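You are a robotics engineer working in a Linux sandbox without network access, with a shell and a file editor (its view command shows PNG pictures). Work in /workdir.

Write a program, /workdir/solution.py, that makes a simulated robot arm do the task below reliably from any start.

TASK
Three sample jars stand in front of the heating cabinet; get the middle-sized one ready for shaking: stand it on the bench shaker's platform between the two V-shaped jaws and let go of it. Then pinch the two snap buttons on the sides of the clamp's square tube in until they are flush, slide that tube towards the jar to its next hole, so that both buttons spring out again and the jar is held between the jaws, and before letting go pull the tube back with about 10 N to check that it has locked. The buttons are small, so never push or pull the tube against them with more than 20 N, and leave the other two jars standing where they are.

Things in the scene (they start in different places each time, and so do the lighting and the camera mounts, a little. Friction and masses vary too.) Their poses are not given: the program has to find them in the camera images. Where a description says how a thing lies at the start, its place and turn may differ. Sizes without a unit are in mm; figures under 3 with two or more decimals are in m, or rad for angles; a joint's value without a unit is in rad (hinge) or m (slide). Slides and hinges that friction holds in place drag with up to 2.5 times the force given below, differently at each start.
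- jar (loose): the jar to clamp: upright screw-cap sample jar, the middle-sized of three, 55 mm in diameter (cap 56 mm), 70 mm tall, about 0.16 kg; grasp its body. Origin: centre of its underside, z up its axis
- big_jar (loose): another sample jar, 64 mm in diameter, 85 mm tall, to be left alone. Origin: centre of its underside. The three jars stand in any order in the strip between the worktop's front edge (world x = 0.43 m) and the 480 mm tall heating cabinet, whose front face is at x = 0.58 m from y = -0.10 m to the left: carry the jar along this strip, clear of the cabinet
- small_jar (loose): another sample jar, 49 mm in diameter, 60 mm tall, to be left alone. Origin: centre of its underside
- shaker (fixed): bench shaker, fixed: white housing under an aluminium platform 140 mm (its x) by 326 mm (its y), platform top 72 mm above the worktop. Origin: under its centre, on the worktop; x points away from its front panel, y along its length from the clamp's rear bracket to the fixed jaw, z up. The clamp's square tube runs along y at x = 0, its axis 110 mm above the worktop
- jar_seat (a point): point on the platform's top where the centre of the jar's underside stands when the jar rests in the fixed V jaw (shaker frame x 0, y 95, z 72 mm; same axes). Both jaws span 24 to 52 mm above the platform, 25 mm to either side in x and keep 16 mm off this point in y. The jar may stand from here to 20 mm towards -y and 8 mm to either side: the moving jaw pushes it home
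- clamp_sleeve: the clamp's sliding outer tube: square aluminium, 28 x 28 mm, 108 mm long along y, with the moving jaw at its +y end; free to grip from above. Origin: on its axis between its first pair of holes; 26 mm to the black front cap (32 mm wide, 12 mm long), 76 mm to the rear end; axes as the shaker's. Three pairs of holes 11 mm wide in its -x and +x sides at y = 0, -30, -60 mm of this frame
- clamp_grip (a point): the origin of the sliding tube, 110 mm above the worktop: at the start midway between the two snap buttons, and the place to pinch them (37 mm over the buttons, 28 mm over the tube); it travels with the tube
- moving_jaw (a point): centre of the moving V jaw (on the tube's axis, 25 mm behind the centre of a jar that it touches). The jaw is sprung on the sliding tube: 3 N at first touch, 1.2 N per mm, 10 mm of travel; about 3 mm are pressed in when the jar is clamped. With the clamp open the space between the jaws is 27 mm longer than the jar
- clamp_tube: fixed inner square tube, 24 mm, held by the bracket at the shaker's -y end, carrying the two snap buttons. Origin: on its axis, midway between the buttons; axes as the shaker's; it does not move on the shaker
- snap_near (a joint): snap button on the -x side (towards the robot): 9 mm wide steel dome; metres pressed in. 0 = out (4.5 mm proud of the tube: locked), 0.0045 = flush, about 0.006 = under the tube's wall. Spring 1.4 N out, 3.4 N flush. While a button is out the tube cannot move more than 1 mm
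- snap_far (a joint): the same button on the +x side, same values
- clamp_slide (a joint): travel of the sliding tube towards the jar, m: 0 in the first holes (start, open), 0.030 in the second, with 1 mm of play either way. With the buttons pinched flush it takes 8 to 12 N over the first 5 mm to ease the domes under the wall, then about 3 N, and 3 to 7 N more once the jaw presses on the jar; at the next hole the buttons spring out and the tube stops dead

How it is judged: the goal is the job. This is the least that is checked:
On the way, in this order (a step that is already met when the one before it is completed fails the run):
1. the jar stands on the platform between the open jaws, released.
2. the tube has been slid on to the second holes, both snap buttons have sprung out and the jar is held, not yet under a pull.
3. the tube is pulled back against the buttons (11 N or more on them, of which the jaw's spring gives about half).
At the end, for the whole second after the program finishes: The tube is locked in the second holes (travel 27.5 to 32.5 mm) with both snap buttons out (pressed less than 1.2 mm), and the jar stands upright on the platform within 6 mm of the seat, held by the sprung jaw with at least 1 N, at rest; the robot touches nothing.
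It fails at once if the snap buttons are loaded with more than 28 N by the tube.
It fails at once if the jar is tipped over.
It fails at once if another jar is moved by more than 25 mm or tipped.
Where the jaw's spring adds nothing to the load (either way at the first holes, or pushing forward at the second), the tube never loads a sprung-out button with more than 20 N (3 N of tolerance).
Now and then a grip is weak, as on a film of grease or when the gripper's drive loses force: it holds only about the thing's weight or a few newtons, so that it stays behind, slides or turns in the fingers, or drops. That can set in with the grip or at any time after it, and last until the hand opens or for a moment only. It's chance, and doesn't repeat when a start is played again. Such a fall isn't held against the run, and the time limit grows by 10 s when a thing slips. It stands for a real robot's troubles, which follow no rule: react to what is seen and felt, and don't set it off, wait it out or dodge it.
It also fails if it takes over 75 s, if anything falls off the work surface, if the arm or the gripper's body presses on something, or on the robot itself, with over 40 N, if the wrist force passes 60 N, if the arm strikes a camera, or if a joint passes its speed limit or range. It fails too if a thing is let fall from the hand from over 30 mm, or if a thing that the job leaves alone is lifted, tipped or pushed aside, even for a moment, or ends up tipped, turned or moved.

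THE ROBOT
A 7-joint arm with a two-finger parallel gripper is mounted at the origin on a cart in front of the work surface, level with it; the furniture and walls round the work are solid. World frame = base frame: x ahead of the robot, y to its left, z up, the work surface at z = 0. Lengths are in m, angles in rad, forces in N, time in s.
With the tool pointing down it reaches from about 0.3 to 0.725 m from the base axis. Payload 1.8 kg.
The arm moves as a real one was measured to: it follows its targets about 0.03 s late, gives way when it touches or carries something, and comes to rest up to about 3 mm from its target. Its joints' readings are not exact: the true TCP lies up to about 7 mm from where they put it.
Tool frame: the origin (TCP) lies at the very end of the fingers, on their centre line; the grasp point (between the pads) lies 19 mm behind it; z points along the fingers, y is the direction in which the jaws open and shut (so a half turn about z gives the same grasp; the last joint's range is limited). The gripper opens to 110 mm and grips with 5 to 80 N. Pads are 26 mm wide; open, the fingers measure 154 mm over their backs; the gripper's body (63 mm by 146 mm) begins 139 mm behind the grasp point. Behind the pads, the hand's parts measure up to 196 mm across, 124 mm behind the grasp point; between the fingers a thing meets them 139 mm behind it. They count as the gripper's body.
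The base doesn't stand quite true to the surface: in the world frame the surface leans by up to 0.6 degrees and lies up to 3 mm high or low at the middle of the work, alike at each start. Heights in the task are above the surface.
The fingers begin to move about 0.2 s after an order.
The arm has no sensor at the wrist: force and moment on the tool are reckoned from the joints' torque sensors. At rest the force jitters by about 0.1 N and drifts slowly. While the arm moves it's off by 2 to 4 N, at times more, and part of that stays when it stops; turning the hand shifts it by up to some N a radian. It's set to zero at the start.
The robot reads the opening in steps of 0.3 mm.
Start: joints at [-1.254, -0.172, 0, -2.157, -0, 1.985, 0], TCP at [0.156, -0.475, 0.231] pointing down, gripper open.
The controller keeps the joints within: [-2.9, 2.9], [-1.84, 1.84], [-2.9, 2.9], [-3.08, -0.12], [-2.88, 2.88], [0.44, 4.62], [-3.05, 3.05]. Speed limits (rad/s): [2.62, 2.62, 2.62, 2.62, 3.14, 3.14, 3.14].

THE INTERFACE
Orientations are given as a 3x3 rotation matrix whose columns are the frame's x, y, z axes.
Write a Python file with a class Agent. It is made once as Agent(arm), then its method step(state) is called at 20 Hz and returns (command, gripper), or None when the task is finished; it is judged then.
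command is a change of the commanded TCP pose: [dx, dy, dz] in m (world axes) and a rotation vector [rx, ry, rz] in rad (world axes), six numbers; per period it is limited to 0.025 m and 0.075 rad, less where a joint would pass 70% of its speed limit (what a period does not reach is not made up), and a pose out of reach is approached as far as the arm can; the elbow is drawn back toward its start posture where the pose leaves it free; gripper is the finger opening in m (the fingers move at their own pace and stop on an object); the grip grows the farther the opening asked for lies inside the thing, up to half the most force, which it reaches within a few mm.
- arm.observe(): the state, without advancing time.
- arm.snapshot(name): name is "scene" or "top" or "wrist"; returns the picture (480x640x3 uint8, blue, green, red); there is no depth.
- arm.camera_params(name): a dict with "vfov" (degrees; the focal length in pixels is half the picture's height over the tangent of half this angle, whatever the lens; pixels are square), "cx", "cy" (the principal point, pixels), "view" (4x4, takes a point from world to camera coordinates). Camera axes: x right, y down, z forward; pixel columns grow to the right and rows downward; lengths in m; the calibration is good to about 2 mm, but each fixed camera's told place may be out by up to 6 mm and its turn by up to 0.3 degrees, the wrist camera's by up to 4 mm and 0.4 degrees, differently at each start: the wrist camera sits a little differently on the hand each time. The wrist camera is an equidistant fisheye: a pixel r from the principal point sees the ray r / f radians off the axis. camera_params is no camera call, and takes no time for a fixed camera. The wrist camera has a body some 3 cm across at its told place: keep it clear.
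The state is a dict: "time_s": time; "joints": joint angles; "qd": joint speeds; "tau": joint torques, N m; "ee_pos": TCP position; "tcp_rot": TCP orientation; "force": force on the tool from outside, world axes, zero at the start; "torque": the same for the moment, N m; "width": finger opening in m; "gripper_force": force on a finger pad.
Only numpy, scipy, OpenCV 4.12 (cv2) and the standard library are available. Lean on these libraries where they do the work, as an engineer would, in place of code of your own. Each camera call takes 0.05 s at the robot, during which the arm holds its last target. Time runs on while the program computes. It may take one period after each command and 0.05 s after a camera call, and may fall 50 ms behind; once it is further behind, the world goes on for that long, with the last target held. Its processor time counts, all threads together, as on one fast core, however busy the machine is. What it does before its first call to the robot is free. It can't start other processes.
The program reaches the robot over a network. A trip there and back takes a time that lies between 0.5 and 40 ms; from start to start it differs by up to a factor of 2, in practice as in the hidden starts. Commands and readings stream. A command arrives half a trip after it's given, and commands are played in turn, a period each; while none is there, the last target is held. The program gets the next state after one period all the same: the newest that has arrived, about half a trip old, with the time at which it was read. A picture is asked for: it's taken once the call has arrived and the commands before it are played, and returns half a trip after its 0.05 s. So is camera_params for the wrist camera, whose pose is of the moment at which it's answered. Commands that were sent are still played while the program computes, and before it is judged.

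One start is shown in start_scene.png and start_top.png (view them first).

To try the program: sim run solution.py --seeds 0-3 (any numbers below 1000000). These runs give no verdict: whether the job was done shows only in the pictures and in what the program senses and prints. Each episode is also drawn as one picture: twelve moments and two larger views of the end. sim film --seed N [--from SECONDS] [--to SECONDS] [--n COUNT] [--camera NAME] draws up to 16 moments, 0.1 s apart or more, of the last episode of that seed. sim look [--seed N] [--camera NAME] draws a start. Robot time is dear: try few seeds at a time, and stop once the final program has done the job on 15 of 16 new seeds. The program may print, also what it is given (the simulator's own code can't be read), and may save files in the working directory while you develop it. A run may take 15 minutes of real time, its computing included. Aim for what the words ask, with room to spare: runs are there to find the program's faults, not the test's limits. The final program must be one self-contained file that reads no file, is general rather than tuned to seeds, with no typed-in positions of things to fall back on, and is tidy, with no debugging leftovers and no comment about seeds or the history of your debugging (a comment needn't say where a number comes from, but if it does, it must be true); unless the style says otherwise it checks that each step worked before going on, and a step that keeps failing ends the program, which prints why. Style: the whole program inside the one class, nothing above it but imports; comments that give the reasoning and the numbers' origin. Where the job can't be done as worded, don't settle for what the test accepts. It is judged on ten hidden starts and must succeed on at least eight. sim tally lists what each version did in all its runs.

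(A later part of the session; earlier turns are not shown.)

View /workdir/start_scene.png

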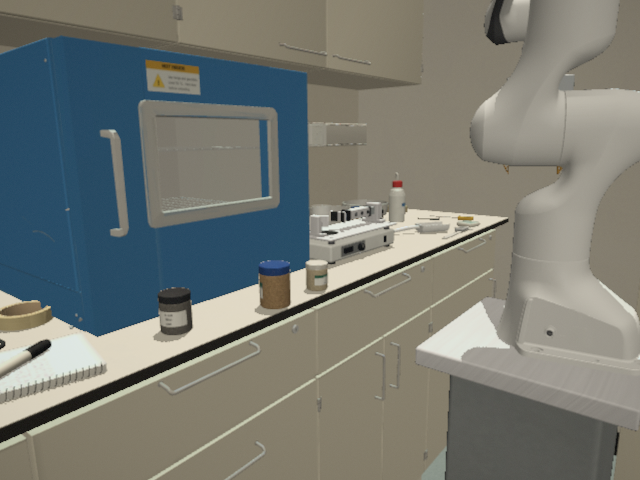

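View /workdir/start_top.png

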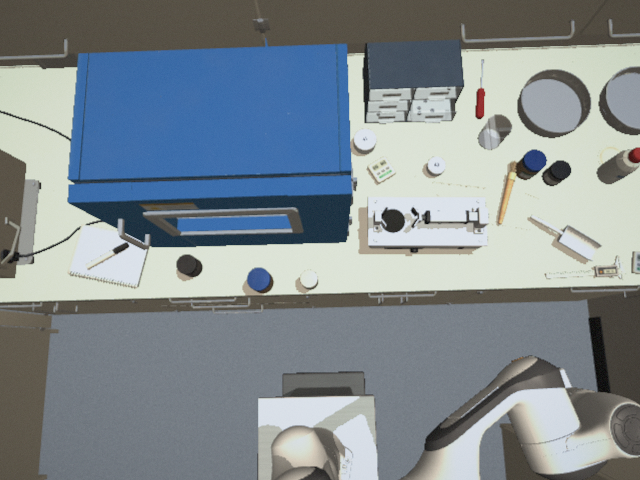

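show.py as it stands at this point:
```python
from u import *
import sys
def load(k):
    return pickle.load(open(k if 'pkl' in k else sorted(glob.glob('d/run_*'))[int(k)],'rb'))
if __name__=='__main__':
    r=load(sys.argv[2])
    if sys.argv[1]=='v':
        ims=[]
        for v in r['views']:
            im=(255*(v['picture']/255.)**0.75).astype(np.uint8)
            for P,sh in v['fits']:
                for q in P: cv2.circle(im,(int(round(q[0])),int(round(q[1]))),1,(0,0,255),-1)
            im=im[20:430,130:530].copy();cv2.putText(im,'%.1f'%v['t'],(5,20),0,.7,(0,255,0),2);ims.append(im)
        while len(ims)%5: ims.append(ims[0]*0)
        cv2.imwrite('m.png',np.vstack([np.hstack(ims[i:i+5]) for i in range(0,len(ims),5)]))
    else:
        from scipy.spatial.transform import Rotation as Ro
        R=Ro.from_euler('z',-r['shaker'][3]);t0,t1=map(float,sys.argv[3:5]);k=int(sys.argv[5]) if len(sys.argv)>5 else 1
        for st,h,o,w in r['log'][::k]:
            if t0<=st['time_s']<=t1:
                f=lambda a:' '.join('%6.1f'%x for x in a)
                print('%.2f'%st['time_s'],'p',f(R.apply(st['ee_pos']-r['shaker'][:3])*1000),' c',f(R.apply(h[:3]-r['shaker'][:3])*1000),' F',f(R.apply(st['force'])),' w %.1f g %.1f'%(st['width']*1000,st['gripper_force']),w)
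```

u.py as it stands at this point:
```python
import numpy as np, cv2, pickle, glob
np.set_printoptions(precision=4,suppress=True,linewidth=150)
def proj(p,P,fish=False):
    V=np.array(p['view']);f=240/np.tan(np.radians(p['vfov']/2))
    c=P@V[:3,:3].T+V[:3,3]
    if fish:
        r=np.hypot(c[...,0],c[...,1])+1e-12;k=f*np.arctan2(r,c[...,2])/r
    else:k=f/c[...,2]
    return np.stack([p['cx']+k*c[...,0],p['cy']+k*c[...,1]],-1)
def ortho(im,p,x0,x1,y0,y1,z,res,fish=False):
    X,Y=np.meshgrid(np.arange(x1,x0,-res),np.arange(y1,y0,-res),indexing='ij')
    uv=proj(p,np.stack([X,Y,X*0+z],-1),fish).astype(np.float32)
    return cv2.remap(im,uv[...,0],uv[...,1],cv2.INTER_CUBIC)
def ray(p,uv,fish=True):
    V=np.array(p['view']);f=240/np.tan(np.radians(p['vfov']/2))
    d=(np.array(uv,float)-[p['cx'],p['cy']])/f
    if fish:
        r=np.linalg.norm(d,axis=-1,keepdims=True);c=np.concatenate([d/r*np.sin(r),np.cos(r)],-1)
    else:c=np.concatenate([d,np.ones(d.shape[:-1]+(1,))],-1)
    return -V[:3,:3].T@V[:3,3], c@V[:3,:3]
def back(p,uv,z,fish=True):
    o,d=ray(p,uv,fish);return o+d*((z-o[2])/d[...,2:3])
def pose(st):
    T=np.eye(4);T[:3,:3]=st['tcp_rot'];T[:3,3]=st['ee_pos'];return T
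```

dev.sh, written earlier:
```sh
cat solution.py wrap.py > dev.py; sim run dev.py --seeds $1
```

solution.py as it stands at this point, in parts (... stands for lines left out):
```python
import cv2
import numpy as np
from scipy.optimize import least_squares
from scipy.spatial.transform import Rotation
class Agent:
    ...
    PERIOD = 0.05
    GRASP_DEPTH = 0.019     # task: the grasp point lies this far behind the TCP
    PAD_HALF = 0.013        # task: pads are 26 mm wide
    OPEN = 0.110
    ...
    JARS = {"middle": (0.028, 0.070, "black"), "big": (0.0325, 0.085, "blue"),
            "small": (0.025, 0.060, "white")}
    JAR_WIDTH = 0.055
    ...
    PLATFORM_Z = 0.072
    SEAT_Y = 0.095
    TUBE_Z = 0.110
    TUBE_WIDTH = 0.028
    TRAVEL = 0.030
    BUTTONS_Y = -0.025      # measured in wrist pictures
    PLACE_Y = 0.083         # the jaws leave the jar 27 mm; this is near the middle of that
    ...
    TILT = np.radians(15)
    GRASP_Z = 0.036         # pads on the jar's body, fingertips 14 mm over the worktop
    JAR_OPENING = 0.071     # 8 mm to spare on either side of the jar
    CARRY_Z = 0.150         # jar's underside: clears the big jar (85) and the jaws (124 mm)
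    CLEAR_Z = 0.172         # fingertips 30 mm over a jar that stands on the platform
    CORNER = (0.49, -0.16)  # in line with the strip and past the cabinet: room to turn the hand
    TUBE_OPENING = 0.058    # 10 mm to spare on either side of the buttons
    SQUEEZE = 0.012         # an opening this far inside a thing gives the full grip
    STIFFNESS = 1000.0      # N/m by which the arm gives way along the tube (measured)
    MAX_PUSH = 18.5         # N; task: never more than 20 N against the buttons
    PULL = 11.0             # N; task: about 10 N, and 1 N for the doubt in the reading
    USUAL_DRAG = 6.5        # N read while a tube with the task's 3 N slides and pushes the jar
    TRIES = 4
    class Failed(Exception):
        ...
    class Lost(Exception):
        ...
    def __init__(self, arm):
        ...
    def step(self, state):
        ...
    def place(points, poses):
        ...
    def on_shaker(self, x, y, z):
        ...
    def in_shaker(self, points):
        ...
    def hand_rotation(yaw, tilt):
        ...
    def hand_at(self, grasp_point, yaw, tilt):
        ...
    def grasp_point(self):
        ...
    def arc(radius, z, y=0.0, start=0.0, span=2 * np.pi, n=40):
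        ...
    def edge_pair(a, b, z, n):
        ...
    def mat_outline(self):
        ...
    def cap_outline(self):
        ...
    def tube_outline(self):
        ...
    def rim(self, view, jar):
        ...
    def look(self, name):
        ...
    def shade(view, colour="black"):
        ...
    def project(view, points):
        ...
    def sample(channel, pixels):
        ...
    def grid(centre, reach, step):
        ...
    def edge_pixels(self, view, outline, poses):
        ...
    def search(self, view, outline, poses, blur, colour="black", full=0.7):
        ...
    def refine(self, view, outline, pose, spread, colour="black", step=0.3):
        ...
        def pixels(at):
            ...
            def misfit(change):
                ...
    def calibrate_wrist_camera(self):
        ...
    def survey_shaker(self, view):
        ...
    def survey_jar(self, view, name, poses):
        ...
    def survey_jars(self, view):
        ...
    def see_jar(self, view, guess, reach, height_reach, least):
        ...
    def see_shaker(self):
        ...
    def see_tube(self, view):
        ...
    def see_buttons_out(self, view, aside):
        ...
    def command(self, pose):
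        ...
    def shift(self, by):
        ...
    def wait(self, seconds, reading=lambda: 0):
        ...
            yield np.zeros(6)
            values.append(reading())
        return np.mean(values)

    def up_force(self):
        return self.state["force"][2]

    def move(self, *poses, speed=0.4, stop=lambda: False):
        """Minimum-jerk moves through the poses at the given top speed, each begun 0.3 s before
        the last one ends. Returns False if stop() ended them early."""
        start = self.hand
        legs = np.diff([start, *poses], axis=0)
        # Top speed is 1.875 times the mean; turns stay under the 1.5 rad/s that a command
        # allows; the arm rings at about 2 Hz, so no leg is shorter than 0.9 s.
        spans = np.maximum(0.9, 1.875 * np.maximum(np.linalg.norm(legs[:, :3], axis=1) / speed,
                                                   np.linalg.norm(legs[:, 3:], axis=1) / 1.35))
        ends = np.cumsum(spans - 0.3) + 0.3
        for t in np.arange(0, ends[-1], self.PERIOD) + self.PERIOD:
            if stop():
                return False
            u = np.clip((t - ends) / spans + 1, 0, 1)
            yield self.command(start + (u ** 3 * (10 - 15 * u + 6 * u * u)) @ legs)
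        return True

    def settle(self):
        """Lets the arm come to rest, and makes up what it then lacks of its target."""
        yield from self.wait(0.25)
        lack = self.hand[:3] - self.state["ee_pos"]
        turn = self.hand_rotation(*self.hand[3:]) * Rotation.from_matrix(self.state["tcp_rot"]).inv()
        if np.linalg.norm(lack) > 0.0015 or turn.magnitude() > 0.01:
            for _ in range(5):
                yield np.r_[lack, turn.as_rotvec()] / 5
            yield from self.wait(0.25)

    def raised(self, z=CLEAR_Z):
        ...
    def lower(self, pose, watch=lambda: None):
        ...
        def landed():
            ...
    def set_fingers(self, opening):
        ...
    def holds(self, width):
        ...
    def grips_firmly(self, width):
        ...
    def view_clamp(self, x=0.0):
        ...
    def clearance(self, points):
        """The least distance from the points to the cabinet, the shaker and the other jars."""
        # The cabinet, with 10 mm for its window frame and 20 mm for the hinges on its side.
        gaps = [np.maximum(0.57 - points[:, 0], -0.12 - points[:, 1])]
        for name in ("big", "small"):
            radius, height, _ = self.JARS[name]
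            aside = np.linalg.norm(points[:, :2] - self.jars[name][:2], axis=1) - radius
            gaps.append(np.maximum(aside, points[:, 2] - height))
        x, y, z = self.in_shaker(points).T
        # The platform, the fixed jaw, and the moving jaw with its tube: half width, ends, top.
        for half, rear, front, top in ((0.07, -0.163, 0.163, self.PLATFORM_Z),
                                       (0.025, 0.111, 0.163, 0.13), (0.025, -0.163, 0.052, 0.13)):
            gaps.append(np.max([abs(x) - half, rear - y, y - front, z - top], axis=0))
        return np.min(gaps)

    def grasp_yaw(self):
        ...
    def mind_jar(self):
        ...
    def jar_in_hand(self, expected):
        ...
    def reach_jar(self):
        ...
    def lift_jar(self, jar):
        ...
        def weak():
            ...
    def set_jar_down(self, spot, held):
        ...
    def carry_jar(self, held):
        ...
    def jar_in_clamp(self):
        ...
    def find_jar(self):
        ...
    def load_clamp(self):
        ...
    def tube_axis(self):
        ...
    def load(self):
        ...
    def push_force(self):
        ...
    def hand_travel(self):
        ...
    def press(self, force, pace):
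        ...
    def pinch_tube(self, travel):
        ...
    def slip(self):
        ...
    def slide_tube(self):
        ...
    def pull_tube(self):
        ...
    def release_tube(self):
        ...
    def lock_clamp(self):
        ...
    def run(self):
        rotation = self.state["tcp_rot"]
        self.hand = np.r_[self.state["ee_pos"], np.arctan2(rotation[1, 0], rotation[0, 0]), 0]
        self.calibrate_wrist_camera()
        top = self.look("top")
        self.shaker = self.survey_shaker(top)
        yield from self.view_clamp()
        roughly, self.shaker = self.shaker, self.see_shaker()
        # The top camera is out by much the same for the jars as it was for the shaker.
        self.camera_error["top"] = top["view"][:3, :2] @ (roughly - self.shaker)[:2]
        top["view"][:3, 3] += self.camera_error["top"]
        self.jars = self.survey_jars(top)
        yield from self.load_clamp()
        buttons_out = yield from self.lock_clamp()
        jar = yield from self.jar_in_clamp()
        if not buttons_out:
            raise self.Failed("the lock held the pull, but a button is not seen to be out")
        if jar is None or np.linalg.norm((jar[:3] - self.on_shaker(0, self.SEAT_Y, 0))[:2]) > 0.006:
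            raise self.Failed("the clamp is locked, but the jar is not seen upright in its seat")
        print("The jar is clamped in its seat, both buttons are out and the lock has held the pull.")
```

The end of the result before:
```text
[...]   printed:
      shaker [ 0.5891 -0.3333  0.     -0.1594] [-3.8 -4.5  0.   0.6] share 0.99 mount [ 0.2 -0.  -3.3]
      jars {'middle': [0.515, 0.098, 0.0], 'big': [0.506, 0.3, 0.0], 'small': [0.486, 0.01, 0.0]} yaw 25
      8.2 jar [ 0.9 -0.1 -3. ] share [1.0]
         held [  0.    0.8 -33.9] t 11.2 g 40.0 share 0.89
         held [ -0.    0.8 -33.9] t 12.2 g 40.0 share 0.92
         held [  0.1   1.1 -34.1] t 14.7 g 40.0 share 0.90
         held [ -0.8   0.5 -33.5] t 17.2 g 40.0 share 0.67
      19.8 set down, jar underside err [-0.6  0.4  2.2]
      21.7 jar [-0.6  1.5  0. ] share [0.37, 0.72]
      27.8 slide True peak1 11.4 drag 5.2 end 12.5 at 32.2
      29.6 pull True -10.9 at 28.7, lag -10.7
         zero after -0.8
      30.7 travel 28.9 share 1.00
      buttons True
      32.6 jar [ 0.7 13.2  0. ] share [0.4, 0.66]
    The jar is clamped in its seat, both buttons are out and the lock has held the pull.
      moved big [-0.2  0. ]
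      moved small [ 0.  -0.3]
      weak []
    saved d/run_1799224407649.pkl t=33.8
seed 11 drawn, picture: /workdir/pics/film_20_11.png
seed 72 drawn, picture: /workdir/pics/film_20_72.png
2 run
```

```bash
cd /workdir; sim film --seed 11 --from 10.6 --to 13.6 --n 6 --camera scene; python3 - <<'E'
from show import *
r=load('d/run_1799224407838.pkl');a,b=r['views'][1],r['views'][-1]
c=lambda v:cv2.resize(v['picture'][245:300,210:290],None,fx=8,fy=8,interpolation=cv2.INTER_NEAREST)
w=[(255*(r['views'][i]['picture']/255.)**.7).astype(np.uint8)[:440] for i in (3,4)]
cv2.imwrite('m.png',np.vstack([np.hstack([c(a),c(b)]),np.hstack(w)]))
E
python3 show.py l d/run_1799224407838.pkl 10.4 12.4 2
```

View /workdir/m.png

```text
picture: /workdir/pics/part_2_11.png
10.43 p -162.7  540.4   85.4  c -162.4  540.6   85.5  F    1.1    1.9    1.4  w 70.8 g 0.0 run/load_clamp/reach_jar/move:
10.53 p -162.6  540.6   84.9  c -162.4  540.6   85.4  F    0.9    1.9    1.7  w 70.8 g 0.0 run/load_clamp/reach_jar/lower/move:
10.63 p -162.5  540.6   84.9  c -162.4  540.6   84.0  F    1.0    1.5    1.7  w 70.8 g 0.0 run/load_clamp/reach_jar/lower/move:
10.73 p -162.5  540.6   84.5  c -162.4  540.6   79.7  F    1.5    1.1    2.2  w 70.8 g 0.0 run/load_clamp/reach_jar/lower/move:
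10.83 p -162.7  540.7   81.0  c -162.4  540.6   72.1  F    1.6    2.0    3.3  w 70.8 g 0.0 run/load_clamp/reach_jar/lower/move:
10.93 p -163.0  540.5   72.7  c -162.4  540.6   61.8  F    1.5    1.5    3.7  w 70.8 g 0.0 run/load_clamp/reach_jar/lower/move:
11.03 p -163.2  540.4   61.3  c -162.4  540.6   50.1  F    1.1    0.6    2.6  w 70.8 g 0.0 run/load_clamp/reach_jar/lower/move:
11.13 p -163.2  540.4   49.0  c -162.4  540.6   38.3  F    0.8    1.7    2.0  w 70.8 g 0.0 run/load_clamp/reach_jar/lower/move:
11.23 p -163.0  540.4   37.0  c -162.4  540.6   28.2  F    1.8    1.6    3.0  w 70.8 g 0.0 run/load_clamp/reach_jar/lower/move:
11.33 p -162.8  540.3   26.6  c -162.4  540.6   20.8  F    1.4    2.2    2.2  w 70.8 g 0.0 run/load_clamp/reach_jar/lower/move:
11.43 p -162.5  540.3   19.1  c -162.4  540.6   16.7  F    1.0    1.2    1.8  w 70.8 g 0.0 run/load_clamp/reach_jar/lower/move:
11.53 p -162.2  540.3   15.3  c -162.4  540.6   15.5  F    1.9    1.3    1.4  w 70.8 g 0.0 run/load_clamp/reach_jar/lower/move:
11.63 p -162.1  540.3   14.6  c -162.4  540.6   15.4  F    1.5    1.5    2.5  w 70.8 g 0.0 run/load_clamp/lift_jar/settle/wait:
11.73 p -162.1  540.4   14.7  c -162.4  540.6   15.4  F    1.2    1.4    2.0  w 70.8 g 0.0 run/load_clamp/lift_jar/settle/wait:
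11.83 p -162.1  540.4   14.6  c -162.4  540.6   15.4  F    1.6    1.6    2.4  w 70.8 g 0.0 run/load_clamp/lift_jar/settle/wait:
11.93 p -162.1  540.4   14.5  c -162.4  540.6   15.4  F    1.3    1.5    2.1  w 70.8 g 0.0 run/load_clamp/lift_jar/set_fingers/wait:
12.03 p -162.1  540.4   14.5  c -162.4  540.6   15.4  F    1.5    1.6    2.3  w 70.8 g 0.0 run/load_clamp/lift_jar/set_fingers/wait:
12.13 p -162.1  540.4   14.5  c -162.4  540.6   15.4  F    1.6    1.5    2.2  w 66.3 g 0.0 run/load_clamp/lift_jar/set_fingers/wait:
12.23 p -162.0  540.5   14.5  c -162.4  540.6   15.4  F    1.0    1.1    1.9  w 53.0 g 40.0 run/load_clamp/lift_jar/set_fingers:
12.33 p -162.0  540.5   14.5  c -162.4  540.6   15.4  F    1.2    0.8    2.7  w 53.0 g 40.0 run/load_clamp/lift_jar/move:
```

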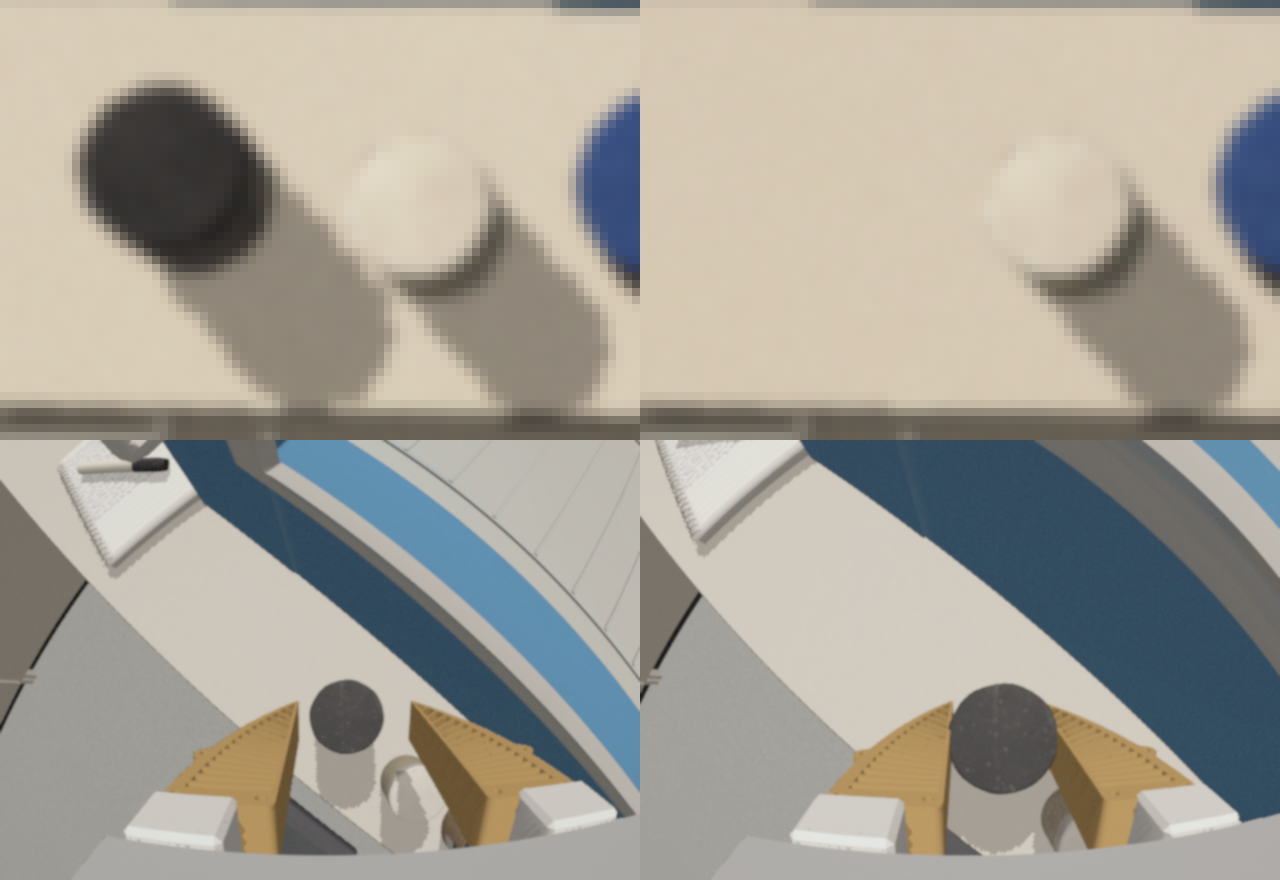

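```bash
cd /workdir; python3 - <<'E'
s=open('solution.py').read()
s=s.replace('''        turn = self.hand_rotation(*self.hand[3:]) * Rotation.from_matrix(self.state["tcp_rot"]).inv()
''','''        actual = Rotation.from_matrix(self.state["tcp_rot"])
        turn = self.hand_rotation(*self.hand[3:]) * actual.inv()
''').replace("The jar is clamped in its seat, both buttons are out and the lock has held the pull.","The jar is clamped in its seat, both buttons are out and the lock held the pull.")
s=s.replace("with 10 mm for its window frame and 20 mm for the hinges on its side.","allowing 10 mm for its window frame and 20 mm for fittings on its side.")
open('solution.py','w').write(s)
E
sim run solution.py --seeds 2000-2007
```

```text
seed 2000: ran (35.93 s, 0.99 s of it while the program computed)
  peaks (forces smoothed over 0.04 s; joint_speed as a share of its limit): {'wrist_N': 11.24, 'joint_speed': 0.71}
  printed:
    The jar is clamped in its seat, both buttons are out and the lock held the pull.
seed 2001: ran (36.59 s, 0.98 s of it while the program computed)
  peaks (forces smoothed over 0.04 s; joint_speed as a share of its limit): {'wrist_N': 10.97, 'joint_speed': 0.51}
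  printed:
    The jar is clamped in its seat, both buttons are out and the lock held the pull.
seed 2002: ran (33.61 s, 1.27 s of it while the program computed)
  peaks (forces smoothed over 0.04 s; joint_speed as a share of its limit): {'wrist_N': 11.79, 'joint_speed': 0.56}
  printed:
    The jar is clamped in its seat, both buttons are out and the lock held the pull.
seed 2003: ran (38.4 s, 1.17 s of it while the program computed)
  peaks (forces smoothed over 0.04 s; joint_speed as a share of its limit): {'wrist_N': 12.3, 'joint_speed': 0.52}
  printed:
    The jar is clamped in its seat, both buttons are out and the lock held the pull.
seed 2004: ran (36.75 s, 1.01 s of it while the program computed)
  peaks (forces smoothed over 0.04 s; joint_speed as a share of its limit): {'wrist_N': 10.76, 'joint_speed': 0.59}
  printed:
    The jar is clamped in its seat, both buttons are out and the lock held the pull.
seed 2005: ran (36.4 s, 1.25 s of it while the program computed)
  peaks (forces smoothed over 0.04 s; joint_speed as a share of its limit): {'wrist_N': 12.12, 'joint_speed': 0.52}
  printed:
    The jar is clamped in its seat, both buttons are out and the lock held the pull.
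seed 2006: ran (34.14 s, 1.23 s of it while the program computed)
  peaks (forces smoothed over 0.04 s; joint_speed as a share of its limit): {'wrist_N': 12.61, 'joint_speed': 0.59}
  printed:
    The jar is clamped in its seat, both buttons are out and the lock held the pull.
seed 2007: ran (41.13 s, 0.8 s of it while the program computed)
  peaks (forces smoothed over 0.04 s; joint_speed as a share of its limit): {'wrist_N': 12.86, 'joint_speed': 0.55}
  printed:
    The grip on the jar is weak; putting it back to grasp it anew.
    The grip on the jar is weak; putting it back to grasp it anew.
    The jar is clamped in its seat, both buttons are out and the lock held the pull.
seed 2000 drawn, picture: /workdir/pics/film_28_2000.png
seed 2001 drawn, picture: /workdir/pics/film_28_2001.png
seed 2002 drawn, picture: /workdir/pics/film_28_2002.png
seed 2003 drawn, picture: /workdir/pics/film_28_2003.png
seed 2004 drawn, picture: /workdir/pics/film_28_2004.png
seed 2005 drawn, picture: /workdir/pics/film_28_2005.png
seed 2006 drawn, picture: /workdir/pics/film_28_2006.png
seed 2007 drawn, picture: /workdir/pics/film_28_2007.png
8 run
```

```bash
cd /workdir; python3 - <<'E'
from show import *
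lim=np.array([2.62]*4+[3.14]*3)
for f in sorted(glob.glob('d/run_*'))[1:]:
    r=load(f);q=np.array([abs(l[0]['qd'])/lim for l in r['log']]);i,j=np.unravel_index(q.argmax(),q.shape)
    print(r['shaker'][:2].round(3),round(q.max(),2),'joint',j+1,'t %.1f'%r['log'][i][0]['time_s'],r['log'][i][3],r['log'][i][0]['joints'].round(2))
ims=[cv2.imread(f'pics/film_28_{s}.png') for s in range(2000,2008)]
cv2.imwrite('m.png',np.vstack([np.hstack([np.hstack([i[675:1000,170:440],i[800:1125,700:1150]]) for i in ims[k:k+2]]) for k in range(0,8,2)]))
E
```

View /workdir/m.png

```text
[ 0.557 -0.33 ] 0.52 joint 7 t 17.7 load_clamp/carry_jar/move: [-0.01  0.05 -0.49 -2.1   0.32  2.11 -1.81]
[ 0.61  -0.309] 0.54 joint 4 t 15.8 load_clamp/carry_jar/move: [-0.14  0.18 -0.33 -1.93  0.36  2.07 -1.8 ]
[ 0.56  -0.303] 0.46 joint 7 t 17.6 load_clamp/carry_jar/move: [-0.08  0.02 -0.4  -2.13  0.31  2.12 -1.82]
[ 0.588 -0.36 ] 0.55 joint 4 t 17.6 load_clamp/carry_jar/move: [-0.09  0.22 -0.46 -1.89  0.39  2.02 -1.94]
[ 0.566 -0.398] 0.52 joint 4 t 16.4 load_clamp/carry_jar/move: [-0.28  0.21 -0.32 -1.87  0.33  1.97 -2.09]
[ 0.579 -0.312] 0.51 joint 7 t 18.4 load_clamp/carry_jar/move: [ 0.06  0.06 -0.54 -2.1   0.33  2.11 -1.8 ]
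[ 0.558 -0.386] 0.48 joint 4 t 16.9 load_clamp/carry_jar/move: [-0.13  0.22 -0.45 -1.89  0.38  2.02 -1.93]
[ 0.581 -0.343] 0.56 joint 4 t 18.8 load_clamp/carry_jar/move: [ 0.    0.2  -0.54 -1.92  0.39  2.01 -1.99]
[ 0.604 -0.349] 0.54 joint 4 t 17.5 load_clamp/carry_jar/move: [-0.08  0.25 -0.46 -1.85  0.4   2.01 -1.89]
[ 0.535 -0.399] 0.52 joint 7 t 24.4 load_clamp/carry_jar/move: [-0.02  0.03 -0.52 -2.12  0.31  2.12 -1.79]
[ 0.553 -0.319] 0.38 joint 7 t 7.2 load_clamp/pick_jar/move: [-0.55  0.03  0.08 -2.1   0.17  2.18 -1.21]
[ 0.577 -0.303] 0.39 joint 7 t 8.2 load_clamp/reach_jar/move: [-0.21 -0.2   0.58 -2.53  0.03  2.61  0.34]
[ 0.519 -0.292] 0.51 joint 7 t 17.0 load_clamp/carry_jar/move: [ 0.02 -0.35 -0.14 -2.6   0.04  2.5  -0.35]
[ 0.559 -0.406] 0.56 joint 7 t 19.7 load_clamp/carry_jar/move: [ 0.04  0.04 -0.58 -2.11  0.32  2.1  -1.84]
[ 0.589 -0.333] 0.55 joint 4 t 16.0 run/load_clamp/carry_jar/move: [-0.2   0.19 -0.31 -1.92  0.35  2.06 -1.86]
[ 0.566 -0.344] 0.59 joint 4 t 6.8 run/load_clamp/reach_jar/move: [-0.65  0.09  0.15 -2.    0.17  2.1  -1.54]
```

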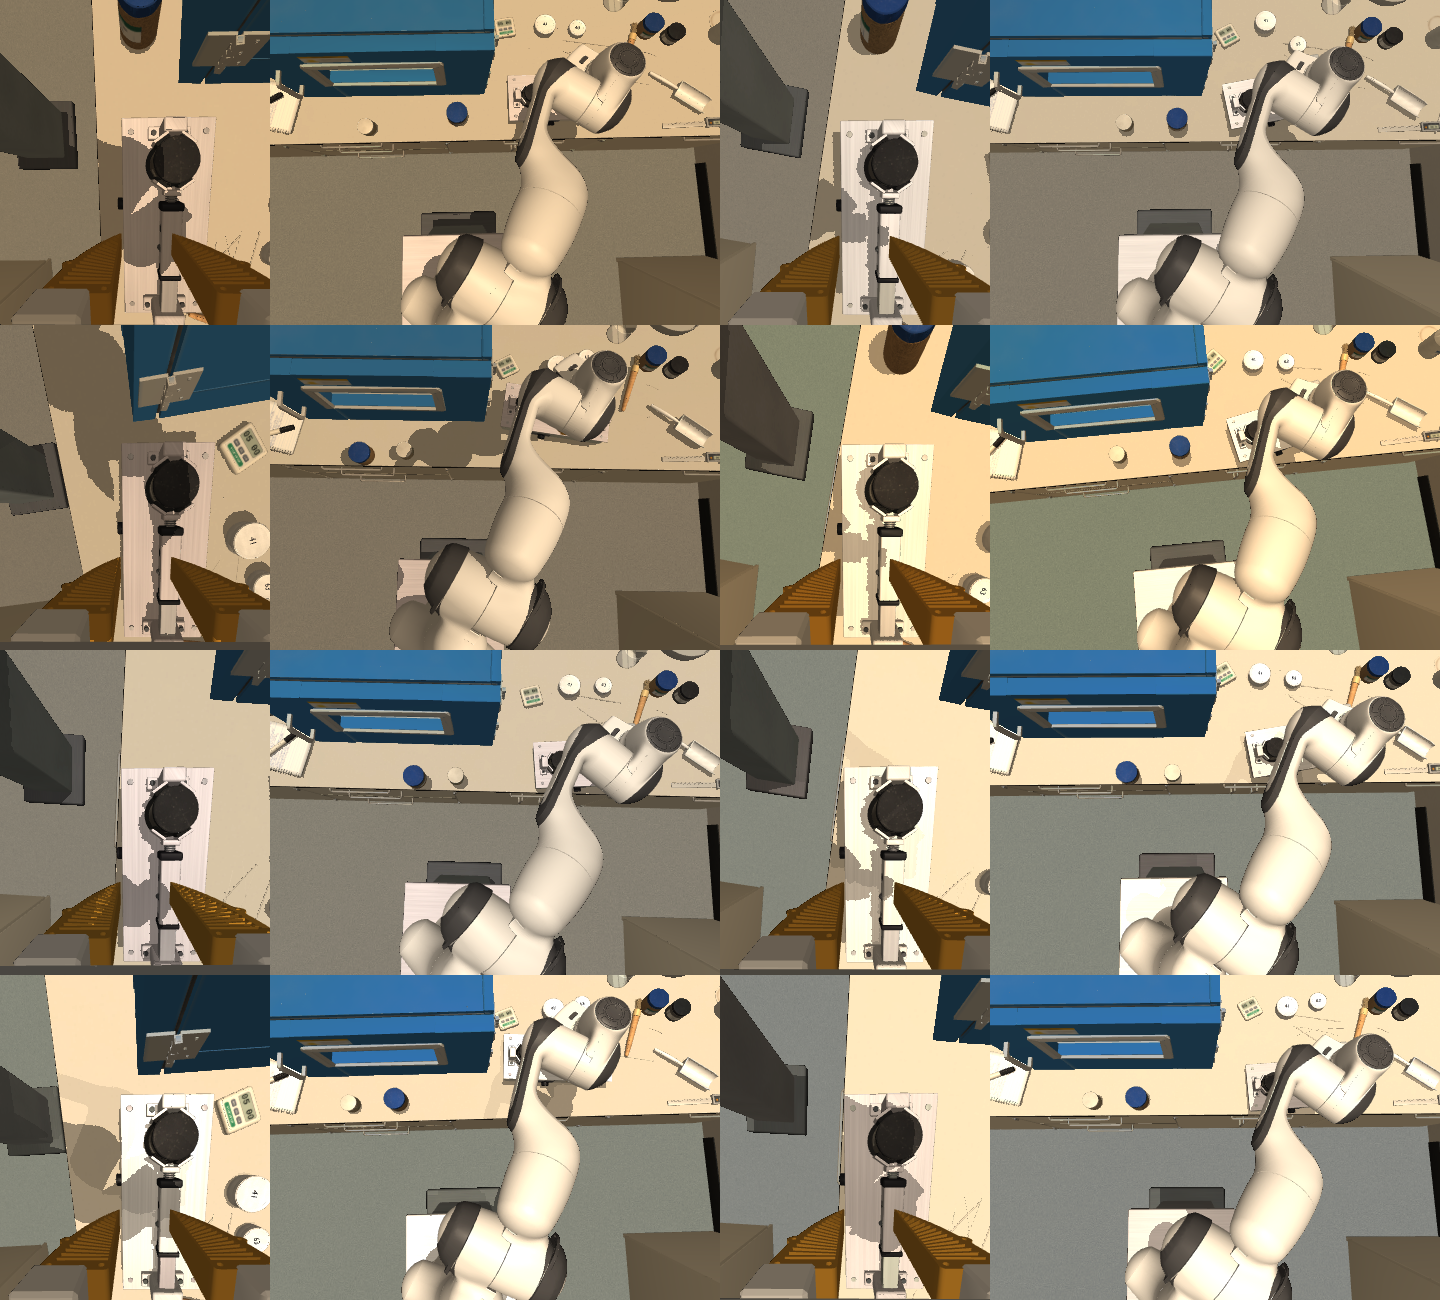

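```bash
cd /workdir; python3 - <<'E'
s=open('solution.py').read()
s=s.replace('''    def move(self, *poses, speed=0.4, stop=lambda: False):
        """Minimum-jerk moves through the poses at the given top speed, each begun 0.3 s before
        the last one ends. Returns False if stop() ended them early."""''','''    def move(self, *poses, speed=0.3, stop=lambda: False):
        """Minimum-jerk moves through the poses at the given top speed, each begun 0.3 s before
        the last one ends. Returns False if stop() ended them early. Much faster, the joints of
        the outstretched arm would reach the speed at which commands are cut short."""''')
open('solution.py','w').write(s)
E
sim run solution.py --seeds 3000-3007 | grep -v drawn
```

```text
seed 3000: ran (36.24 s, 2.05 s of it while the program computed)
  peaks (forces smoothed over 0.04 s; joint_speed as a share of its limit): {'wrist_N': 12.28, 'joint_speed': 0.53}
  printed:
    The jar is clamped in its seat, both buttons are out and the lock held the pull.
seed 3001: ran (34.98 s, 1.32 s of it while the program computed)
  peaks (forces smoothed over 0.04 s; joint_speed as a share of its limit): {'wrist_N': 11.7, 'joint_speed': 0.55}
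  printed:
    The jar is clamped in its seat, both buttons are out and the lock held the pull.
seed 3002: ran (38.73 s, 2.87 s of it while the program computed)
  peaks (forces smoothed over 0.04 s; joint_speed as a share of its limit): {'wrist_N': 12.05, 'joint_speed': 0.56}
  printed:
    The jar is clamped in its seat, both buttons are out and the lock held the pull.
seed 3003: ran (35.98 s, 1.17 s of it while the program computed)
  peaks (forces smoothed over 0.04 s; joint_speed as a share of its limit): {'wrist_N': 10.5, 'joint_speed': 0.52}
  printed:
    The jar is clamped in its seat, both buttons are out and the lock held the pull.
seed 3004: ran (36.36 s, 1.02 s of it while the program computed)
  peaks (forces smoothed over 0.04 s; joint_speed as a share of its limit): {'wrist_N': 10.98, 'joint_speed': 0.71}
  printed:
    The jar is clamped in its seat, both buttons are out and the lock held the pull.
seed 3005: ran (36.78 s, 0.78 s of it while the program computed)
  peaks (forces smoothed over 0.04 s; joint_speed as a share of its limit): {'wrist_N': 11.28, 'joint_speed': 0.53}
  printed:
    The jar is clamped in its seat, both buttons are out and the lock held the pull.
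seed 3006: ran (36.22 s, 0.82 s of it while the program computed)
  peaks (forces smoothed over 0.04 s; joint_speed as a share of its limit): {'wrist_N': 11.05, 'joint_speed': 0.5}
  printed:
    The jar is clamped in its seat, both buttons are out and the lock held the pull.
seed 3007: ran (38.68 s, 1.06 s of it while the program computed)
  peaks (forces smoothed over 0.04 s; joint_speed as a share of its limit): {'wrist_N': 12.87, 'joint_speed': 0.54}
  printed:
    The jar is clamped in its seat, both buttons are out and the lock held the pull.
8 run
```

```bash
cd /workdir; bash dev.sh 3004 | head -8; python3 - <<'E'
from show import *
lim=np.array([2.62]*4+[3.14]*3)
r=load('-1');q=np.array([abs(l[0]['qd'])/lim for l in r['log']]);i,j=np.unravel_index(q.argmax(),q.shape)
for l,qq in list(zip(r['log'],q))[i-16:i+30:2]: print('%.2f'%l[0]['time_s'],qq.round(2),(l[0]['ee_pos']*1000).round(0),(l[1][:3]*1000).round(0),l[1][3].round(2),l[3])
E
```

```text
seed 3004: ran (37.76 s, 1.2 s of it while the program computed)
  peaks (forces smoothed over 0.04 s; joint_speed as a share of its limit): {'wrist_N': 10.97, 'joint_speed': 0.71}
  printed:
      shaker [ 0.5578 -0.2988 -0.0005  0.0321] [-1.  -9.8 -0.5  2.1] share 0.97 mount [ 0.1  1.5 -0.3]
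      jars {'middle': [0.51, 0.095, 0.0], 'big': [0.466, -0.016, 0.0], 'small': [0.478, 0.274, 0.0]} yaw -10
      10.1 jar [ 3.5  5.8 -3. ] share [1.0]
         held [ -2.1   0.6 -33.9] t 12.9 g 40.0 share 0.90
         held [ -2.2   0.6 -33.9] t 13.9 g 40.0 share 0.89
14.77 [0.02 0.1  0.01 0.07 0.04 0.14 0.04] [520. 100. 151.] [518. 100. 160.] -0.17 run/load_clamp/lift_jar/move:
14.87 [0.01 0.04 0.01 0.04 0.02 0.07 0.02] [520. 100. 162.] [518. 100. 165.] -0.17 run/load_clamp/lift_jar/move:
14.97 [0.   0.   0.   0.   0.   0.01 0.  ] [519. 100. 165.] [518. 100. 165.] -0.17 run/load_clamp/lift_jar/move:
15.07 [0.   0.   0.   0.01 0.   0.   0.  ] [519.  99. 164.] [518.  98. 165.] -0.17 run/load_clamp/carry_jar/move:
15.17 [0.01 0.   0.03 0.01 0.01 0.   0.08] [518.  98. 164.] [517.  90. 165.] -0.14 run/load_clamp/carry_jar/move:
15.27 [0.   0.05 0.12 0.06 0.05 0.03 0.28] [518.  91. 163.] [514.  71. 165.] -0.09 run/load_clamp/carry_jar/move:
15.37 [0.01 0.11 0.23 0.12 0.08 0.04 0.5 ] [516.  72. 163.] [510.  43. 165.] -0.0 run/load_clamp/carry_jar/move:
15.47 [0.02 0.13 0.31 0.12 0.11 0.02 0.66] [511.  41. 164.] [505.  10. 165.] 0.1 run/load_clamp/carry_jar/move:
15.57 [0.01 0.09 0.36 0.07 0.11 0.   0.71] [505.   5. 164.] [500. -24. 165.] 0.2 run/load_clamp/carry_jar/move:
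15.67 [0.01 0.03 0.34 0.01 0.1  0.05 0.66] [500. -30. 164.] [495. -54. 165.] 0.29 run/load_clamp/carry_jar/move:
15.77 [0.01 0.   0.25 0.05 0.08 0.07 0.51] [494. -60. 163.] [492. -75. 165.] 0.36 run/load_clamp/carry_jar/move:
15.87 [0.02 0.01 0.14 0.06 0.06 0.06 0.31] [491. -80. 164.] [490. -86. 165.] 0.39 run/load_clamp/carry_jar/move:
15.97 [0.02 0.03 0.02 0.03 0.04 0.03 0.12] [490. -90. 165.] [490. -89. 165.] 0.4 run/load_clamp/carry_jar/move:
16.07 [0.01 0.02 0.03 0.   0.02 0.   0.01] [490. -90. 164.] [490. -89. 165.] 0.4 run/load_clamp/carry_jar/move:
16.26 [0.03 0.   0.02 0.   0.01 0.   0.03] [490. -88. 164.] [490. -91. 165.] 0.41 run/load_clamp/carry_jar/move:
16.36 [0.04 0.02 0.   0.02 0.04 0.01 0.16] [490. -91. 164.] [490. -98. 165.] 0.45 run/load_clamp/carry_jar/move:
16.46 [0.02 0.06 0.07 0.07 0.06 0.06 0.3 ] [489. -97. 164.] [ 490. -110.  165.] 0.52 run/load_clamp/carry_jar/move:
16.56 [0.01 0.1  0.14 0.13 0.09 0.09 0.42] [ 489. -109.  163.] [ 490. -124.  165.] 0.6 run/load_clamp/carry_jar/move:
16.66 [0.02 0.12 0.14 0.16 0.1  0.12 0.45] [ 489. -126.  164.] [ 490. -139.  165.] 0.68 run/load_clamp/carry_jar/move:
16.76 [0.03 0.13 0.1  0.16 0.1  0.12 0.39] [ 489. -141.  164.] [ 490. -150.  165.] 0.75 run/load_clamp/carry_jar/move:
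16.86 [0.04 0.11 0.04 0.13 0.08 0.09 0.29] [ 490. -153.  164.] [ 491. -158.  165.] 0.8 run/load_clamp/carry_jar/move:
16.96 [0.04 0.1  0.01 0.12 0.07 0.08 0.26] [ 491. -160.  164.] [ 495. -164.  165.] 0.86 run/load_clamp/carry_jar/move:
17.06 [0.03 0.14 0.   0.16 0.08 0.1  0.3 ] [ 494. -164.  164.] [ 502. -169.  165.] 0.95 run/load_clamp/carry_jar/move:
```

```bash
cd /workdir; python3 - <<'E'
s=open('solution.py').read()
a=s.index('    def move(');b=s.index('        ends = np.cumsum')
s=s[:a]+'''    def move(self, *poses, speed=0.35, stop=lambda: False):
        """Minimum-jerk moves through the poses at the given top speed, each begun 0.3 s before
        the last one ends. Returns False if stop() ended them early."""
        start = self.hand
        legs = np.diff([start, *poses], axis=0)
        way, turn = np.linalg.norm(legs[:, :3], axis=1), np.linalg.norm(legs[:, 3:], axis=1)
        # Top speed is 1.875 times the mean. Turns stay under the 1.5 rad/s that a command allows.
        # The last joint makes the turn and also undoes the base's swing, about 0.5 m away;
        # commands are cut short when it passes 2.2 rad/s (task).
        spans = 1.875 * np.max([way / speed, turn / 1.35, (turn + way / 0.5) / 1.6], axis=0)
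        spans = np.maximum(spans, 0.9)  # the arm rings at about 2 Hz (measured)
'''+s[b:]
open('solution.py','w').write(s)
E
sim run solution.py --seeds 4000-4007 | grep -v drawn
```

```text
seed 4000: ran (35.35 s, 1.1 s of it while the program computed)
  peaks (forces smoothed over 0.04 s; joint_speed as a share of its limit): {'wrist_N': 13.04, 'joint_speed': 0.53}
  printed:
    The jar is clamped in its seat, both buttons are out and the lock held the pull.
seed 4001: ran (37.1 s, 1.07 s of it while the program computed)
  peaks (forces smoothed over 0.04 s; joint_speed as a share of its limit): {'wrist_N': 12.17, 'joint_speed': 0.49}
  printed:
    The jar is clamped in its seat, both buttons are out and the lock held the pull.
seed 4002: ran (34.53 s, 1.43 s of it while the program computed)
  peaks (forces smoothed over 0.04 s; joint_speed as a share of its limit): {'wrist_N': 11.44, 'joint_speed': 0.48}
  printed:
    The jar is clamped in its seat, both buttons are out and the lock held the pull.
seed 4003: ran (36.41 s, 0.97 s of it while the program computed)
  peaks (forces smoothed over 0.04 s; joint_speed as a share of its limit): {'wrist_N': 12.05, 'joint_speed': 0.45}
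  printed:
    The jar is clamped in its seat, both buttons are out and the lock held the pull.
seed 4004: ran (36.48 s, 1.05 s of it while the program computed)
  peaks (forces smoothed over 0.04 s; joint_speed as a share of its limit): {'wrist_N': 11.3, 'joint_speed': 0.54}
  printed:
    The jar is clamped in its seat, both buttons are out and the lock held the pull.
seed 4005: ran (34.55 s, 0.64 s of it while the program computed)
  peaks (forces smoothed over 0.04 s; joint_speed as a share of its limit): {'wrist_N': 11.63, 'joint_speed': 0.54}
  printed:
    The jar is clamped in its seat, both buttons are out and the lock held the pull.
seed 4006: ran (39.87 s, 2.17 s of it while the program computed)
  peaks (forces smoothed over 0.04 s; joint_speed as a share of its limit): {'wrist_N': 14.41, 'joint_speed': 0.5}
  printed:
    The jar is clamped in its seat, both buttons are out and the lock held the pull.
seed 4007: ran (36.77 s, 0.82 s of it while the program computed)
  peaks (forces smoothed over 0.04 s; joint_speed as a share of its limit): {'wrist_N': 11.3, 'joint_speed': 0.51}
  printed:
    The jar is clamped in its seat, both buttons are out and the lock held the pull.
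8 run
```

```bash
cd /workdir; sim run solution.py --seeds 4008-4015 | grep -v drawn; python3 - <<'E'
from u import *
ims=[cv2.imread(glob.glob(f'pics/film_*_{s}.png')[0]) for s in range(4000,4016)]
cv2.imwrite('m.png',np.vstack([np.hstack([np.hstack([i[740:1000,220:380],i[720:980,690:1000]]) for i in ims[k:k+4]]) for k in range(0,16,4)]))
E
sim tally | tail -30
```

View /workdir/m.png

```text
seed 4008: ran (34.71 s, 1.22 s of it while the program computed)
  peaks (forces smoothed over 0.04 s; joint_speed as a share of its limit): {'wrist_N': 11.61, 'joint_speed': 0.46}
  printed:
    The jar is clamped in its seat, both buttons are out and the lock held the pull.
seed 4009: ran (36.83 s, 1.07 s of it while the program computed)
  peaks (forces smoothed over 0.04 s; joint_speed as a share of its limit): {'wrist_N': 12.17, 'joint_speed': 0.49}
  printed:
    The jar is clamped in its seat, both buttons are out and the lock held the pull.
seed 4010: ran (35.36 s, 1.02 s of it while the program computed)
  peaks (forces smoothed over 0.04 s; joint_speed as a share of its limit): {'wrist_N': 11.94, 'joint_speed': 0.51}
  printed:
    The jar is clamped in its seat, both buttons are out and the lock held the pull.
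seed 4011: ran (39.4 s, 1.04 s of it while the program computed)
  peaks (forces smoothed over 0.04 s; joint_speed as a share of its limit): {'wrist_N': 16.21, 'joint_speed': 0.5}
  printed:
    The jar is clamped in its seat, both buttons are out and the lock held the pull.
seed 4012: ran (36.7 s, 0.79 s of it while the program computed)
  peaks (forces smoothed over 0.04 s; joint_speed as a share of its limit): {'wrist_N': 10.97, 'joint_speed': 0.46}
  printed:
    The jar is clamped in its seat, both buttons are out and the lock held the pull.
seed 4013: ran (36.87 s, 0.95 s of it while the program computed)
  peaks (forces smoothed over 0.04 s; joint_speed as a share of its limit): {'wrist_N': 16.19, 'joint_speed': 0.54}
  printed:
    The jar is clamped in its seat, both buttons are out and the lock held the pull.
seed 4014: ran (34.95 s, 0.91 s of it while the program computed)
  peaks (forces smoothed over 0.04 s; joint_speed as a share of its limit): {'wrist_N': 11.96, 'joint_speed': 0.48}
  printed:
    The jar is clamped in its seat, both buttons are out and the lock held the pull.
seed 4015: ran (39.69 s, 0.98 s of it while the program computed)
  peaks (forces smoothed over 0.04 s; joint_speed as a share of its limit): {'wrist_N': 12.82, 'joint_speed': 0.6}
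  printed:
    The jar is clamped in its seat, both buttons are out and the lock held the pull.
8 run
versions 1-3: 4 runs
version 4, dev.py: 3 runs, on seeds 20,41,47; peak wrist force 12 N, highest fall 0 mm, largest shift of a thing to be left alone 0 mm
version 5, dev.py: 6 runs, on seeds 100-105; peak wrist force 14 N, highest fall 0 mm, largest shift of a thing to be left alone 0 mm
version 6, fa.py: 1 runs, on seeds 106; peak wrist force 12 N, highest fall 0 mm, largest shift of a thing to be left alone 0 mm
version 7, fb.py: 1 runs, on seeds 3; peak wrist force 6 N, highest fall 209 mm, largest shift of a thing to be left alone 0 mm
version 8, fa.py: 1 runs, on seeds 33; peak wrist force 4 N, highest fall 117 mm, largest shift of a thing to be left alone 0 mm
version 9, fb.py: 1 runs, on seeds 13; peak wrist force 14 N, highest fall 30 mm, largest shift of a thing to be left alone 0 mm
version 10, fa.py: 1 runs, on seeds 73; peak wrist force 11 N, highest fall 0 mm, largest shift of a thing to be left alone 0 mm
version 11, dev.py: 2 runs, on seeds 11,72; peak wrist force 12 N, highest fall 0 mm, largest shift of a thing to be left alone 0 mm
version 12, solution.py: 8 runs, on seeds 2000-2007; peak wrist force 13 N, highest fall 0 mm, largest shift of a thing to be left alone 0 mm
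version 13, solution.py: 8 runs, on seeds 3000-3007; peak wrist force 13 N, highest fall 0 mm, largest shift of a thing to be left alone 0 mm
version 14, dev.py: 1 runs, on seeds 3004; peak wrist force 11 N, highest fall 0 mm, largest shift of a thing to be left alone 0 mm
version 15, solution.py as it stands: 16 runs, on seeds 4000-4015; peak wrist force 16 N, highest fall 0 mm, largest shift of a thing to be left alone 0 mm
```

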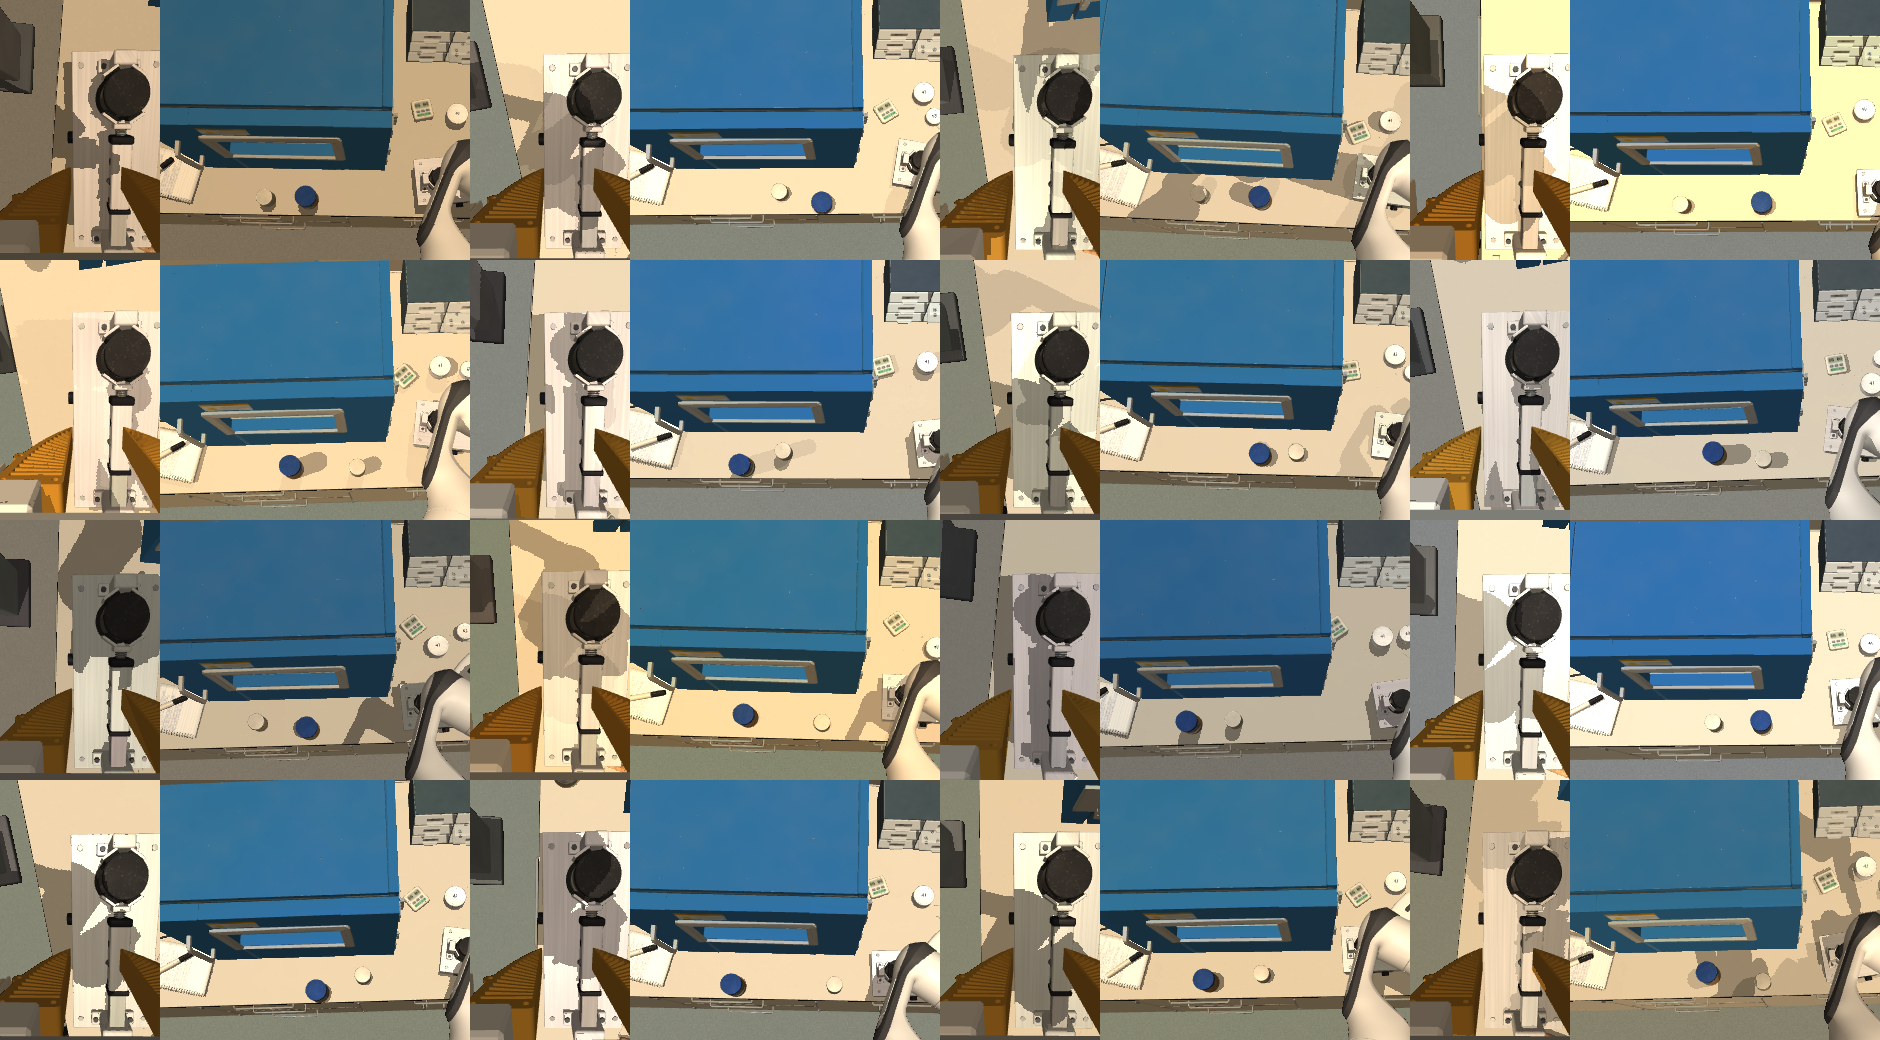

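```bash
cd /workdir; sim film --seed 3 --from 24.8 --to 28.3 --n 8 --camera scene; grep -n "open(\|seed\|debug" solution.py; head -6 solution.py
```

```text
picture: /workdir/pics/part_3_3.png
import cv2
import numpy as np
from scipy.optimize import least_squares
from scipy.spatial.transform import Rotation
```

View /workdir/pics/part_3_3.png

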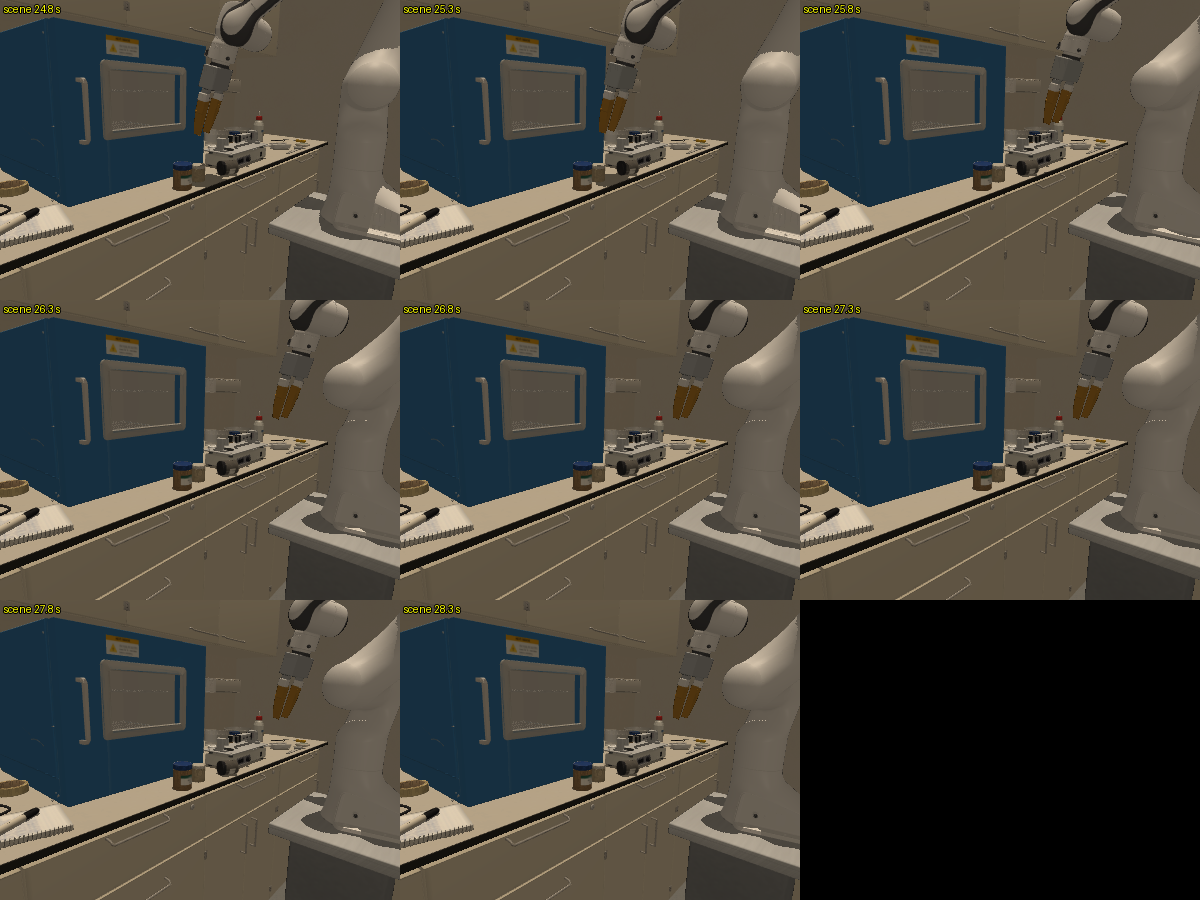

